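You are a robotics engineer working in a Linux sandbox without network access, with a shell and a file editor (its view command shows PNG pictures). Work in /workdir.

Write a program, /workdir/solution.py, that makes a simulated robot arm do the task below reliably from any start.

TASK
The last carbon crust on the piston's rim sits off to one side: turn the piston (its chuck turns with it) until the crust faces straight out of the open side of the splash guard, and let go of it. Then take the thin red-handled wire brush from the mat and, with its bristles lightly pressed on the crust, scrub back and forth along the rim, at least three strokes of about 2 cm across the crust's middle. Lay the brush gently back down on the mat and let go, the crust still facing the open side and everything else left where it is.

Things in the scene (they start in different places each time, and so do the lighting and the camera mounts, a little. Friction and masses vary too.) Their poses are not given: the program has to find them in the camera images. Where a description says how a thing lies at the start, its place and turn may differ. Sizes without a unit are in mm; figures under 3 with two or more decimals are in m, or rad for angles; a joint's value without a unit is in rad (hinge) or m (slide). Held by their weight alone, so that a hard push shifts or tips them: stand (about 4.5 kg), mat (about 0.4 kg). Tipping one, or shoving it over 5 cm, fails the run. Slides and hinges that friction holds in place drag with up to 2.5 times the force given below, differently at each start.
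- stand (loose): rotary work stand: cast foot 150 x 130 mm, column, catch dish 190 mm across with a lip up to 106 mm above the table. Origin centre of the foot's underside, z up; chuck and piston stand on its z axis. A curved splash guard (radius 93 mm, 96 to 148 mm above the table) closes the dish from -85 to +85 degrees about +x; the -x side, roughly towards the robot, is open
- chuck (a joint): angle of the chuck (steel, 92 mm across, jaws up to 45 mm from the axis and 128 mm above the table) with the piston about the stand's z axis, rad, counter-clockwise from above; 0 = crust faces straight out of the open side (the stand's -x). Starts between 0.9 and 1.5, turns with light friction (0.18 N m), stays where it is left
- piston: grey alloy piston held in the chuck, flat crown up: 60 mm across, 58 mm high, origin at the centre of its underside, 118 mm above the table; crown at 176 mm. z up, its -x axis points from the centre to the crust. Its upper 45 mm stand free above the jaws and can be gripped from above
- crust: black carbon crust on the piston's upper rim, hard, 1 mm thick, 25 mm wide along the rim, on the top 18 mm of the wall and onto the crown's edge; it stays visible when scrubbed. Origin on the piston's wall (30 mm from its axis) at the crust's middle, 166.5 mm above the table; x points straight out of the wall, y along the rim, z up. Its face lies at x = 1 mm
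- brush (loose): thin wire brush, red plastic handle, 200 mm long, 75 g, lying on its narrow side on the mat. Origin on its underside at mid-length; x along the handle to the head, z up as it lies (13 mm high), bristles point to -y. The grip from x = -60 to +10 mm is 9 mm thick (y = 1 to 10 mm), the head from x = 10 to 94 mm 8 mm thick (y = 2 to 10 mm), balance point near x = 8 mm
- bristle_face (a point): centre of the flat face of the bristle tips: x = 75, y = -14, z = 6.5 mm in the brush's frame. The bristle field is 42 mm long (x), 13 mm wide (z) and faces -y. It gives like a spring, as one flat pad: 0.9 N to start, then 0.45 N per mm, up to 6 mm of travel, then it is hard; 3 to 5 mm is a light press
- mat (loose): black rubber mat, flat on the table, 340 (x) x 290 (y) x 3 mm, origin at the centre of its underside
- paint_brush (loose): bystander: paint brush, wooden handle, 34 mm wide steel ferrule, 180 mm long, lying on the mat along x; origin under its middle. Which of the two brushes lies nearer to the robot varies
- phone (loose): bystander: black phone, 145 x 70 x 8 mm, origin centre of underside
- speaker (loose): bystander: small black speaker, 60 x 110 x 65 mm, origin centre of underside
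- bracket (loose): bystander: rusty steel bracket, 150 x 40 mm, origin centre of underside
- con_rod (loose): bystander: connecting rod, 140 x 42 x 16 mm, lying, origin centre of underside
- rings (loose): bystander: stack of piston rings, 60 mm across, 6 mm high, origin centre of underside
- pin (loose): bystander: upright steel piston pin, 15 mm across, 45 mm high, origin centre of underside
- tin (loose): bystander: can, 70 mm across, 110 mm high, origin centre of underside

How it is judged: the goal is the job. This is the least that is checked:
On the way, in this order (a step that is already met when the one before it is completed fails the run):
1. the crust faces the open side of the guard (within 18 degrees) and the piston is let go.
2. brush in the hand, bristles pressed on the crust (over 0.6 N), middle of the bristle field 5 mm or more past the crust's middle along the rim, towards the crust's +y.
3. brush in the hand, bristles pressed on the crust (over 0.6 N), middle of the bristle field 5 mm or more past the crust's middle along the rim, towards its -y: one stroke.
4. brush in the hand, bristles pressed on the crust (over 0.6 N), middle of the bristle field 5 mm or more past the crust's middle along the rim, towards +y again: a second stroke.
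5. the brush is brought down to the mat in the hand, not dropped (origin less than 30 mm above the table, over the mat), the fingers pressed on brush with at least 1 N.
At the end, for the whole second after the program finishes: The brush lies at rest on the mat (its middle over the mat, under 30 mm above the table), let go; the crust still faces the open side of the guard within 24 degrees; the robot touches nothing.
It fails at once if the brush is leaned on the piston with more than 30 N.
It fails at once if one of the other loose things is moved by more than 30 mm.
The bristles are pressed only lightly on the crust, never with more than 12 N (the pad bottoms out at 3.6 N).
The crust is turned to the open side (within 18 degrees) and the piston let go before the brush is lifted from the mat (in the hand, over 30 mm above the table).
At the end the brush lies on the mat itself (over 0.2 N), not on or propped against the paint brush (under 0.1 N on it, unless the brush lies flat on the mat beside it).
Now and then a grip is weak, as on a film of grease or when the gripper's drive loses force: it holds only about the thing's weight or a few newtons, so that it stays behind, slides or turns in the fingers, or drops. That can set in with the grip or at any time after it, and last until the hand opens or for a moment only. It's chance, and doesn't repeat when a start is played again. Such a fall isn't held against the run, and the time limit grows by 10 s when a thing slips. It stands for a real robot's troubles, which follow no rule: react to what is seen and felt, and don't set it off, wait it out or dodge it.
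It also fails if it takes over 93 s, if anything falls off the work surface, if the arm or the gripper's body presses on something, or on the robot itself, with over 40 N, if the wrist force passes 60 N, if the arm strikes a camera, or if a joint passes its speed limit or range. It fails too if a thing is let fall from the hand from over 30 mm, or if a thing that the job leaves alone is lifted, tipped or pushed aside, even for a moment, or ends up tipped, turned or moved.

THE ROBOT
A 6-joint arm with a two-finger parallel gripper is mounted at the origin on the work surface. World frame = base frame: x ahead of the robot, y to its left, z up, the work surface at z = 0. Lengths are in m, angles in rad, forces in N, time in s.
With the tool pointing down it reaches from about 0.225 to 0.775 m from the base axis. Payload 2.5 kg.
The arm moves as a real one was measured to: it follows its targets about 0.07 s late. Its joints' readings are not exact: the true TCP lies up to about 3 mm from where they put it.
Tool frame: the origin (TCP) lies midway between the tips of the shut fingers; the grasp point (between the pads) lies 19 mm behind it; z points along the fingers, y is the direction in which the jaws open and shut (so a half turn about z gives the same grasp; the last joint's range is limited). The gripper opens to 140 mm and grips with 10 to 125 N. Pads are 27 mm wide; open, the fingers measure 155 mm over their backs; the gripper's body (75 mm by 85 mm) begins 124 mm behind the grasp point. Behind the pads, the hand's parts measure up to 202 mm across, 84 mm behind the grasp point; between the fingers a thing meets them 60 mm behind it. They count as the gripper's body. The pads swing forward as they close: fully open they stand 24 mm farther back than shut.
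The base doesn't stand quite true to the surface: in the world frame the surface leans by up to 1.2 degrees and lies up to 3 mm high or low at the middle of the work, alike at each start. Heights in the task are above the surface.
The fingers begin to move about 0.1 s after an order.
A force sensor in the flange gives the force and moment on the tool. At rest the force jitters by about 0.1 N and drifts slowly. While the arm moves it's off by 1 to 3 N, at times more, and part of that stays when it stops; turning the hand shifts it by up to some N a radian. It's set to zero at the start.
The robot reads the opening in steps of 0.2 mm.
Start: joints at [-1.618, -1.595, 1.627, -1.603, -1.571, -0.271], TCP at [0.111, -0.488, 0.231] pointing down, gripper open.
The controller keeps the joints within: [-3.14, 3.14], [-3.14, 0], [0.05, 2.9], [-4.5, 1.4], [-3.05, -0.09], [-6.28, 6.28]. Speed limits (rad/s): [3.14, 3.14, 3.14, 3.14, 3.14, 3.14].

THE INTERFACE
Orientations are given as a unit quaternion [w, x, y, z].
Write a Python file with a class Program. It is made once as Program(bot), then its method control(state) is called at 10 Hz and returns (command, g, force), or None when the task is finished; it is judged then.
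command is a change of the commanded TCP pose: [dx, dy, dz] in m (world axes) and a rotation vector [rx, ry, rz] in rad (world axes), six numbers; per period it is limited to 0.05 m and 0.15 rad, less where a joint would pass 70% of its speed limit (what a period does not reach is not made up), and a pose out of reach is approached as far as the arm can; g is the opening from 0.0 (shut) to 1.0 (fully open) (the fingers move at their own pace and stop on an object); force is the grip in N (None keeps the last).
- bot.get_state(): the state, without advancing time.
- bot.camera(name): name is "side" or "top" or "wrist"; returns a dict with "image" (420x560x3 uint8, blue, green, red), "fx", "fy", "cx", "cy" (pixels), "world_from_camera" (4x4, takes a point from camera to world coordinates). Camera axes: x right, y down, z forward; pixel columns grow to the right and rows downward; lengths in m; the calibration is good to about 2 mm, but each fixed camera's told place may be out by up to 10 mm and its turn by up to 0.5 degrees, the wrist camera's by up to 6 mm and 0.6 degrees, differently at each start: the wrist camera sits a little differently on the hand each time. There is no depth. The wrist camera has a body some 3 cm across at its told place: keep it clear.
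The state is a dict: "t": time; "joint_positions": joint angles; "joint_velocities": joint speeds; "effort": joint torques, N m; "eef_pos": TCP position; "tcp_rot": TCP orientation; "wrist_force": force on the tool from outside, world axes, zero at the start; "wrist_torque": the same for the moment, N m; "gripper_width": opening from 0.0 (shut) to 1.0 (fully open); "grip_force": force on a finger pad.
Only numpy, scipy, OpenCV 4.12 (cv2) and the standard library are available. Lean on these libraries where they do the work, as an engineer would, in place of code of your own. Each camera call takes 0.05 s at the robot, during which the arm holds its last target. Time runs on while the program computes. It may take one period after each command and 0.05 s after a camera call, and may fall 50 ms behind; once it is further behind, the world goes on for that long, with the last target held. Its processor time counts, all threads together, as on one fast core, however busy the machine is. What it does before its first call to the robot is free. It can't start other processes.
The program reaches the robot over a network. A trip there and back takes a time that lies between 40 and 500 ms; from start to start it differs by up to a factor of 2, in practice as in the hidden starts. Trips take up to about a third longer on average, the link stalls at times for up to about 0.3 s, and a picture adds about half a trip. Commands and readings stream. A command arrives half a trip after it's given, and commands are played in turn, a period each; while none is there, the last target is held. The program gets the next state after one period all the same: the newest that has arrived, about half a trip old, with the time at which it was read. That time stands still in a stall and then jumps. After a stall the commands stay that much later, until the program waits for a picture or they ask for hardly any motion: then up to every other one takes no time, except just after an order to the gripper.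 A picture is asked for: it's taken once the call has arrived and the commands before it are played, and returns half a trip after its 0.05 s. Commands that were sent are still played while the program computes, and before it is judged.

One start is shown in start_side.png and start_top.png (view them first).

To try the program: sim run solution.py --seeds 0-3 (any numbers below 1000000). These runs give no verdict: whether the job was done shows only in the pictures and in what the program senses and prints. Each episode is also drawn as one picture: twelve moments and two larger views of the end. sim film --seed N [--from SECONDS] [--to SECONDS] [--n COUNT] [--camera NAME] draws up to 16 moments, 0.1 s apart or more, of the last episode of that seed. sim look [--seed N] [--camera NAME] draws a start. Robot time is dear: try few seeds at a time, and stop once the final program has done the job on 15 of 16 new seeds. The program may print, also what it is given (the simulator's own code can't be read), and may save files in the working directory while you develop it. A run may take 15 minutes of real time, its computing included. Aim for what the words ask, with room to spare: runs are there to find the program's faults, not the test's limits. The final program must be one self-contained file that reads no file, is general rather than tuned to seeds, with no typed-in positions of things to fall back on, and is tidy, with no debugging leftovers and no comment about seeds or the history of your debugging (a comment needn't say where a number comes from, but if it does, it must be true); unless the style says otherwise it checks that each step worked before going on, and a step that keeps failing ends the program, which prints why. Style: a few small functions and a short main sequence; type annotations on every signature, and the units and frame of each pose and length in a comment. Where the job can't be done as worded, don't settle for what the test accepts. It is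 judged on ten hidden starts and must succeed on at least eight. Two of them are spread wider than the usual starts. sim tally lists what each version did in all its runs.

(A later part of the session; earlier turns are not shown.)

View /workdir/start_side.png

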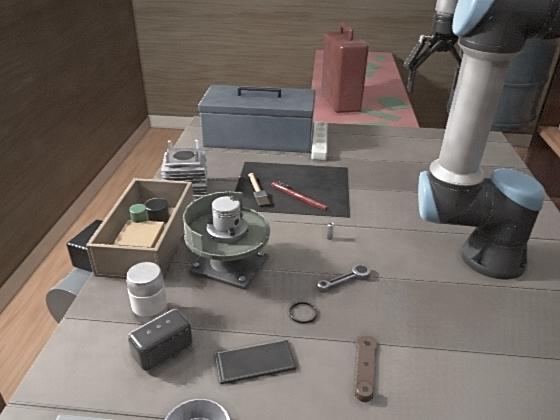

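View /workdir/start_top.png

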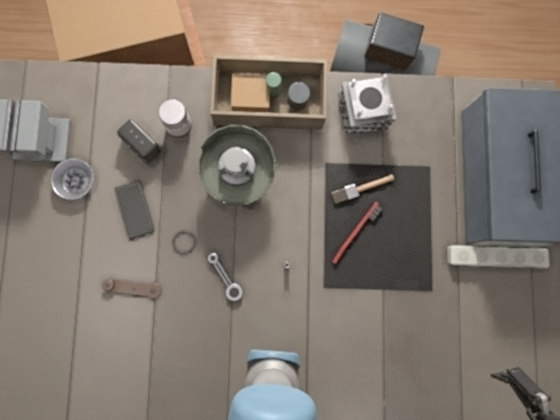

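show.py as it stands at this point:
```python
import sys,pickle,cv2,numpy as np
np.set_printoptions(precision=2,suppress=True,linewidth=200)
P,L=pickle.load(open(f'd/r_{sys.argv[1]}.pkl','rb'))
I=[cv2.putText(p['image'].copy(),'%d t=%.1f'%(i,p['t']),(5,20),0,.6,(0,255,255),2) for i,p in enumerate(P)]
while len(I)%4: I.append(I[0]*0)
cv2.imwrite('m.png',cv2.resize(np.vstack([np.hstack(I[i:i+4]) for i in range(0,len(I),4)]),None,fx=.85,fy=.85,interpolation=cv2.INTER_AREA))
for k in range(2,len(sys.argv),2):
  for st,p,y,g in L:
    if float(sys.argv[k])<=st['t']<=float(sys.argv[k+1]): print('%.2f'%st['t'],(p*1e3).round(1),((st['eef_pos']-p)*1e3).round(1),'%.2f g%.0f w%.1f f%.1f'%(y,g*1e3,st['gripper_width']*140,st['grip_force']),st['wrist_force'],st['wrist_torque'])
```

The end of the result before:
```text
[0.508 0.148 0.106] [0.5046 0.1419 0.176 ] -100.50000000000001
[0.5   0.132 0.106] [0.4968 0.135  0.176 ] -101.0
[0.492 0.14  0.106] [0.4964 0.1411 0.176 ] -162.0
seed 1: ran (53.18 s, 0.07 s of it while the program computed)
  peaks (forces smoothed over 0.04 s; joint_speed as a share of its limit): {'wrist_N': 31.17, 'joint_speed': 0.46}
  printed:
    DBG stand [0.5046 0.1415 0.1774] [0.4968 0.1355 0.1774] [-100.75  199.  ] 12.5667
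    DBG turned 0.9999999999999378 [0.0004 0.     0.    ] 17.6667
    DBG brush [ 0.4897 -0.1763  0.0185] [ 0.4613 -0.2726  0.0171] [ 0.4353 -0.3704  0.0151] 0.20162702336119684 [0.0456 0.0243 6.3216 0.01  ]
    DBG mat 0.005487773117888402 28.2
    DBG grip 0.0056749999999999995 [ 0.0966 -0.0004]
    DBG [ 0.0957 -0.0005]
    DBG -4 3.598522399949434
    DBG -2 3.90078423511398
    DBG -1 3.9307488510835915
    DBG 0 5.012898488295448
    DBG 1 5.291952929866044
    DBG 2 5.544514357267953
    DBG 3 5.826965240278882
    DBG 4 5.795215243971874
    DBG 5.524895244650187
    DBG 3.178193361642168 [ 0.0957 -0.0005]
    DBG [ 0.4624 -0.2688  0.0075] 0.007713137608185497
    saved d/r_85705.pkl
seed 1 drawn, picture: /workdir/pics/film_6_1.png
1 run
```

```bash
cd /workdir; python3 show.py 85705 27.6 30.5 39.5 45.5 50 54
```

View /workdir/m.png

View /workdir/pics/film_6_1.png

```text
27.62 [ 462.4 -268.8    5.8] [-0.  0.  2.] 1.30 g30 w30.0 f0.0 [-3.63  9.22  0.29] [0.05 0.02 0.14]
27.70 [ 462.4 -268.8    5.4] [-0.  0.  2.] 1.30 g30 w30.0 f0.0 [-3.45  9.18  0.39] [0.05 0.01 0.13]
27.80 [ 462.4 -268.8    4.9] [ 0. -0.  2.] 1.30 g30 w30.0 f0.0 [-3.63  9.46  0.45] [0.06 0.   0.13]
27.90 [ 462.4 -268.8    4.3] [-0. -0.  2.] 1.30 g30 w30.0 f0.0 [-3.37  9.59  0.02] [0.06 0.01 0.13]
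28.01 [ 462.4 -268.8    3.7] [-0.  0.  2.] 1.30 g30 w30.0 f0.0 [-3.33  9.61  0.48] [0.06 0.01 0.13]
28.10 [ 462.4 -268.8    5.5] [ 0.1 -0.   0. ] 1.30 g30 w30.0 f2.5 [-4.34 10.85  5.41] [0.48 0.37 0.15]
28.20 [ 462.4 -268.8    6.5] [ 0.2 -0.1 -1.2] 1.30 g30 w30.0 f6.3 [-6.73 13.23 12.77] [1.21 1.06 0.17]
28.31 [ 462.4 -268.8    7.5] [ 0.4 -0.2 -2.3] 1.30 g30 w30.0 f11.1 [-9.79 15.83 22.29] [2.13 1.91 0.21]
28.41 [ 462.4 -268.8    7.5] [ 0.3 -0.2 -2.3] 1.30 g0 w30.0 f8.7 [-9.34 14.58 17.2 ] [1.88 1.9  0.19]
28.49 [ 462.4 -268.8    7.5] [ 0.  -0.  -1.8] 1.30 g0 w30.0 f0.0 [-3.17  8.84  0.31] [0.05 0.02 0.13]
28.59 [ 462.4 -268.8    7.5] [ 0. -0. -1.] 1.30 g0 w30.0 f0.0 [-3.29  9.24  0.05] [0.04 0.02 0.13]
28.71 [ 462.4 -268.8    7.5] [ 0.  -0.  -0.1] 1.30 g0 w30.0 f0.0 [-3.54  9.37 -0.53] [0.04 0.01 0.13]
28.80 [ 462.4 -268.8    7.5] [ 0. -0.  0.] 1.30 g0 w15.9 f0.0 [-3.48  9.33 -0.4 ] [0.04 0.03 0.13]
28.91 [ 462.4 -268.8    7.5] [ 0.2 -0.2  0.3] 1.30 g0 w5.7 f51.5 [-3.74  9.7   2.79] [ 0.09 -0.02  0.09]
29.01 [ 462.4 -268.8   11.7] [ 0.2 -0.2 -3.9] 1.30 g0 w5.7 f51.5 [-3.68  9.93  2.85] [ 0.08 -0.02  0.08]
29.48 [ 462.4 -268.8   24. ] [  0.2  -0.2 -16.2] 1.30 g0 w5.7 f51.5 [-3.84  9.93  2.68] [ 0.09 -0.02  0.08]
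29.58 [ 462.4 -268.8   43.3] [  0.2  -0.2 -35.5] 1.30 g0 w5.7 f51.5 [-3.41  9.33  1.95] [-0.01 -0.11  0.1 ]
29.69 [ 462.4 -268.8   68.1] [ -0.1   0.1 -57.9] 1.30 g0 w5.7 f51.2 [-3.72  9.53 -0.99] [0.03 0.01 0.14]
29.80 [ 462.4 -268.8   96.5] [ -0.3   0.2 -77.5] 1.30 g0 w5.7 f51.2 [-3.49  8.89 -2.68] [ 0.01 -0.02  0.13]
29.87 [ 462.4 -268.8  126. ] [ -0.3   0.2 -96.8] 1.30 g0 w5.7 f51.2 [-2.91  9.91 -0.77] [0.05 0.02 0.13]
29.98 [ 462.4 -268.8  154.3] [  -0.1    0.1 -100.3] 1.30 g0 w5.7 f51.2 [-2.73  9.36 -1.73] [ 0.04 -0.    0.12]
30.09 [ 462.4 -268.8  179.2] [  0.1  -0.1 -96.4] 1.30 g0 w5.7 f51.2 [-3.52  9.93 -1.96] [ 0.02 -0.    0.13]
30.20 [ 462.4 -268.8  198.5] [  0.1  -0.1 -84.2] 1.30 g0 w5.7 f51.2 [-4.05  9.97 -1.93] [0.04 0.04 0.14]
30.30 [ 462.4 -268.8  210.8] [  0.2  -0.2 -67.6] 1.30 g0 w5.7 f51.2 [-3.3  10.05 -0.61] [0.05 0.03 0.14]
30.38 [ 462.4 -268.8  215. ] [  0.2  -0.2 -49.7] 1.30 g0 w5.7 f51.2 [-3.34 10.27 -0.71] [0.03 0.   0.14]
30.48 [ 462.4 -264.8  215. ] [  0.2  -4.2 -27.2] 1.30 g0 w5.7 f51.2 [-2.95  9.88 -0.26] [0.05 0.01 0.14]
39.52 [475.3  66.3 162.9] [ 1.7 -6.3 -0.2] 1.88 g0 w5.7 f51.3 [-8.34  6.58 -0.52] [-0.39  0.8   0.26]
39.64 [476.   64.  162.9] [-0.3 -0.3 -0.2] 1.88 g0 w5.7 f51.3 [-8.05  6.71 -0.31] [-0.39  0.8   0.25]
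39.75 [477.1  60.6 162.9] [-2.2  5.7 -0.2] 1.88 g0 w5.7 f51.3 [-8.5   7.   -1.04] [-0.33  0.82  0.25]
39.85 [478.4  56.6 162.9] [-3.6  9.9 -0.2] 1.88 g0 w5.7 f51.3 [-9.19  7.85 -1.35] [-0.04  0.91  0.28]
39.85 [479.7  52.6 162.9] [-4.9 13.9 -0.2] 1.88 g0 w5.7 f51.3 [-9.19  7.85 -1.35] [-0.04  0.91  0.28]
40.03 [480.8  49.2 162.9] [-4.7 13.3 -0.2] 1.88 g0 w5.7 f51.3 [-8.13  7.55 -1.07] [-0.07  0.91  0.27]
40.14 [481.5  47.  162.9] [-4.4 12.4 -0.2] 1.88 g0 w5.7 f51.3 [-9.37  8.9  -0.75] [-0.04  0.92  0.29]
40.24 [481.8  46.2 162.9] [-3.4  9.4 -0.2] 1.88 g0 w5.7 f51.4 [-9.07  8.51 -0.3 ] [-0.06  0.91  0.31]
40.34 [481.5  47.  162.9] [-1.9  4.8 -0.2] 1.88 g0 w5.7 f51.4 [-8.97  8.21 -0.63] [-0.09  0.9   0.31]
40.44 [480.8  49.2 162.9] [-0.2 -0.6 -0.2] 1.88 g0 w5.7 f51.4 [-8.99  8.24 -0.54] [-0.08  0.9   0.31]
40.51 [479.7  52.6 162.9] [ 1.4 -5.4 -0.2] 1.88 g0 w5.7 f51.4 [-8.72  7.95 -0.87] [-0.11  0.88  0.32]
40.64 [478.4  56.6 162.9] [  2.9 -10.2  -0.2] 1.88 g0 w5.7 f51.4 [-7.91  7.16 -0.54] [-0.4   0.79  0.3 ]
40.73 [477.1  60.6 162.9] [  4.  -13.4  -0.2] 1.88 g0 w5.7 f51.4 [-8.46  6.58 -1.12] [-0.42  0.78  0.3 ]
40.84 [476.   64.  162.9] [  4.2 -14.   -0.2] 1.88 g0 w5.7 f51.4 [-8.25  7.13 -0.69] [-0.39  0.79  0.28]
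40.93 [475.3  66.3 162.9] [  3.9 -13.   -0.2] 1.88 g0 w5.7 f51.4 [-8.58  6.27 -0.57] [-0.39  0.8   0.29]
41.03 [475.   67.1 162.9] [ 2.8 -9.8 -0.2] 1.88 g0 w5.7 f51.4 [-7.84  6.79 -0.76] [-0.39  0.8   0.27]
41.14 [475.3  66.3 162.9] [ 1.2 -4.9 -0.2] 1.88 g0 w5.7 f51.4 [-8.33  6.52 -0.36] [-0.37  0.8   0.26]
41.24 [476.   64.  162.9] [-0.5  0.5 -0.2] 1.88 g0 w5.7 f51.4 [-8.67  6.95 -0.65] [-0.36  0.82  0.26]
41.35 [477.1  60.6 162.9] [-2.3  5.8 -0.2] 1.88 g0 w5.7 f51.4 [-8.57  7.17 -0.22] [-0.35  0.81  0.25]
41.44 [478.4  56.6 162.9] [-3.7 10.  -0.2] 1.88 g0 w5.7 f51.4 [-9.19  7.61 -0.24] [-0.05  0.91  0.28]
41.54 [479.7  52.6 162.9] [-4.6 13.  -0.2] 1.88 g0 w5.7 f51.4 [-9.36  8.29 -0.17] [-0.05  0.91  0.27]
41.64 [480.8  49.2 162.9] [-4.9 13.8 -0.2] 1.88 g0 w5.7 f51.4 [-9.16  8.03 -1.14] [-0.05  0.91  0.28]
41.74 [481.5  47.  162.9] [-4.4 12.6 -0.2] 1.88 g0 w5.7 f51.4 [-8.76  7.66 -0.18] [-0.05  0.9   0.28]
41.84 [481.8  46.2 162.9] [-3.4  9.4 -0.2] 1.88 g0 w5.7 f51.4 [-9.14  7.63 -1.35] [-0.08  0.91  0.3 ]
41.92 [481.5  47.  162.9] [-2.1  5.3 -0.2] 1.88 g0 w5.7 f51.4 [-8.46  8.38 -0.38] [-0.08  0.9   0.3 ]
42.04 [480.8  49.2 162.9] [-0.2 -0.6 -0.2] 1.88 g0 w5.7 f51.4 [-8.95  8.63 -0.64] [-0.09  0.9   0.31]
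42.13 [479.7  52.6 162.9] [ 1.5 -5.8 -0.2] 1.88 g0 w5.7 f51.4 [-8.94  7.54 -0.32] [-0.09  0.89  0.32]
42.23 [478.4  56.6 162.9] [  2.9 -10.2  -0.2] 1.88 g0 w5.7 f51.4 [-8.86  6.99 -0.4 ] [-0.3   0.82  0.31]
42.35 [477.1  60.6 162.9] [  3.8 -13.   -0.2] 1.88 g0 w5.7 f51.4 [-8.4   6.95 -0.21] [-0.4   0.79  0.31]
42.43 [476.   64.  162.9] [  4.2 -14.2  -0.2] 1.88 g0 w5.7 f51.4 [-8.7   6.5  -0.53] [-0.4   0.79  0.3 ]
42.53 [475.3  66.3 162.9] [  3.9 -13.   -0.2] 1.88 g0 w5.7 f51.4 [-8.18  7.07 -1.08] [-0.39  0.79  0.29]
42.64 [475.   67.1 162.9] [ 2.7 -9.5 -0.2] 1.88 g0 w5.7 f51.4 [-8.71  6.51 -0.51] [-0.38  0.81  0.28]
42.74 [475.3  66.3 162.9] [ 1.2 -4.9 -0.2] 1.88 g0 w5.7 f51.4 [-8.83  6.62 -0.61] [-0.37  0.8   0.27]
42.84 [476.   64.  162.9] [-0.5  0.5 -0.2] 1.88 g0 w5.7 f51.4 [-9.01  6.43 -0.89] [-0.36  0.81  0.26]
42.92 [477.1  60.6 162.9] [-2.2  5.5 -0.2] 1.88 g0 w5.7 f51.4 [-8.7   6.76 -0.76] [-0.34  0.81  0.25]
43.02 [478.4  56.6 162.9] [-3.7 10.1 -0.2] 1.88 g0 w5.7 f51.4 [-9.03  7.12 -0.45] [-0.23  0.85  0.26]
43.13 [479.7  52.6 162.9] [-4.6 13.1 -0.2] 1.88 g0 w5.7 f51.4 [-9.24  7.97 -0.47] [-0.04  0.91  0.27]
43.24 [480.8  49.2 162.9] [-4.9 13.8 -0.2] 1.88 g0 w5.7 f51.4 [-9.6   7.95 -0.84] [-0.05  0.91  0.28]
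43.34 [481.5  47.  162.9] [-4.4 12.6 -0.2] 1.88 g0 w5.7 f51.4 [-9.15  8.12 -0.8 ] [-0.06  0.91  0.28]
43.44 [481.8  46.2 162.9] [-3.4  9.4 -0.2] 1.88 g0 w5.7 f51.4 [-8.91  8.55 -0.81] [-0.07  0.9   0.29]
43.55 [481.8  46.2 162.9] [-2.1  5.3 -0.2] 1.88 g0 w5.7 f51.4 [-8.98  8.2  -1.04] [-0.09  0.9   0.29]
43.64 [481.8  46.2 162.9] [-1.2  2.5 -0.2] 1.88 g0 w5.7 f51.4 [-8.6   7.71 -0.97] [-0.1   0.9   0.32]
43.75 [481.8  46.2 162.9] [-0.6  0.5 -0.2] 1.88 g0 w5.7 f51.4 [-8.78  7.34 -1.12] [-0.09  0.89  0.32]
43.83 [481.8  46.2 162.9] [-0.4  0.  -0.2] 1.88 g0 w5.7 f51.4 [-8.16  7.78 -0.74] [-0.08  0.89  0.31]
43.92 [481.8  46.2 162.9] [-0.4 -0.  -0.2] 1.88 g0 w5.7 f51.4 [-8.11  7.65 -0.63] [-0.08  0.9   0.3 ]
44.03 [481.8  46.2 162.9] [-0.4 -0.  -0.2] 1.88 g0 w5.7 f51.4 [-8.46  7.49 -0.63] [-0.09  0.88  0.32]
44.14 [480.7  45.8 162.9] [ 0.7  0.4 -0.2] 1.88 g0 w5.7 f51.4 [-8.24  7.57 -0.69] [-0.09  0.89  0.31]
44.24 [478.   44.9 162.9] [ 3.4  1.2 -0.2] 1.88 g0 w5.7 f51.4 [-8.27  7.66 -0.47] [-0.1   0.88  0.31]
44.34 [475.3  44.1 162.9] [ 6.1  2.1 -0.2] 1.88 g0 w5.7 f51.4 [-8.12  7.61 -0.6 ] [-0.1   0.89  0.31]
44.44 [474.2  43.7 162.9] [ 6.9  2.3 -0.2] 1.88 g0 w5.7 f51.4 [-7.9   7.68 -0.59] [-0.07  0.82  0.3 ]
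44.54 [474.2  43.7 162.9] [ 5.4  1.8 -0.2] 1.88 g0 w5.7 f51.3 [-7.3   7.44 -1.26] [-0.05  0.57  0.24]
44.65 [474.2  43.7 162.9] [ 2.7  0.9 -0.1] 1.88 g0 w5.7 f51.2 [-5.82  8.31 -1.16] [0.03 0.01 0.09]
44.74 [474.2  43.7 162.9] [ 0.8  0.3 -0.1] 1.88 g0 w5.7 f51.2 [-6.18  8.17 -1.54] [0.02 0.03 0.09]
44.83 [474.2  43.7 162.9] [ 0.  0. -0.] 1.88 g0 w5.7 f51.2 [-6.15  8.09 -1.16] [0.04 0.04 0.09]
44.94 [474.2  43.7 162.9] [-0.1  0.  -0. ] 1.88 g0 w5.7 f51.2 [-5.95  7.85 -0.69] [0.05 0.02 0.09]
45.05 [474.2  43.7 162.9] [-0.   0.  -0.1] 1.88 g0 w5.7 f51.2 [-5.83  7.67 -0.87] [0.04 0.01 0.09]
45.12 [474.2  43.7 166.4] [-0.   0.  -3.6] 1.88 g0 w5.7 f51.2 [-5.88  7.96 -0.77] [0.04 0.01 0.09]
50.08 [ 462.4 -268.8    7.3] [-0.  0.  2.] 1.30 g0 w5.7 f51.1 [-3.62  9.11 -0.06] [0.06 0.   0.14]
50.18 [ 462.4 -268.8    6.7] [-0.  0.  2.] 1.30 g0 w5.7 f51.1 [-3.94  9.17  0.08] [0.06 0.   0.13]
50.27 [ 462.4 -268.8    6.2] [-0.  0.  2.] 1.30 g0 w5.7 f51.1 [-3.67  9.28  0.11] [0.06 0.   0.14]
50.39 [ 462.4 -268.8    7.7] [-0.  0.  0.] 1.30 g0 w5.7 f52.0 [-6.35 11.95  9.56] [0.93 0.94 0.12]
50.48 [ 462.4 -268.8    7.7] [ 0.  -0.  -0.1] 1.30 g30 w5.7 f52.8 [-10.03  14.98  19.03] [1.96 2.12 0.12]
50.58 [ 462.4 -268.8    7.7] [ 0.1 -0.1 -0.2] 1.30 g30 w5.7 f53.8 [-13.99  18.15  30.11] [3.14 3.47 0.1 ]
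50.67 [ 462.4 -268.8    7.7] [ 0.  0. -0.] 1.30 g30 w5.7 f52.4 [-9.37 13.88 13.61] [1.65 1.93 0.12]
50.77 [ 462.4 -268.8    7.7] [ 0.  -0.   0.1] 1.30 g30 w5.7 f51.3 [-3.49  8.93  1.25] [ 0.11 -0.    0.14]
50.88 [ 462.4 -268.8    7.7] [ 0. -0.  0.] 1.30 g30 w25.9 f0.0 [-3.57  9.11  1.25] [0.06 0.   0.13]
50.98 [ 462.4 -268.8   11.7] [ 0.  -0.  -3.9] 1.30 g30 w30.0 f0.0 [-3.52  9.17  1.26] [0.07 0.   0.13]
51.08 [ 462.4 -268.8   22.7] [ -0.  -0. -15.] 1.30 g30 w30.0 f0.0 [-3.46  9.1   1.2 ] [ 0.07 -0.    0.13]
51.18 [ 462.4 -268.8   38.7] [ -0.  -0. -31.] 1.30 g30 w30.0 f0.0 [-3.59  9.12  1.24] [ 0.07 -0.    0.13]
51.26 [ 462.4 -268.8   56.5] [ -0.1   0.1 -48.1] 1.30 g30 w30.0 f0.0 [-3.78  9.53 -0.31] [0.07 0.02 0.13]
51.38 [ 462.4 -268.8   72.5] [ -0.2   0.2 -56.9] 1.30 g30 w30.0 f0.0 [-3.08  9.56 -1.02] [0.05 0.02 0.13]
51.49 [ 462.4 -268.8   83.5] [ -0.1   0.1 -53.9] 1.30 g30 w30.0 f0.0 [-3.72  8.41  0.1 ] [0.05 0.01 0.14]
51.59 [ 462.4 -268.8   87.5] [  0.  -0. -41.] 1.30 g30 w30.0 f0.0 [-3.5   9.56 -0.01] [0.04 0.   0.13]
51.68 [ 462.4 -268.8   87.5] [  0.1  -0.1 -25.3] 1.30 g30 w30.0 f0.0 [-2.92  9.56 -1.08] [0.04 0.02 0.15]
```

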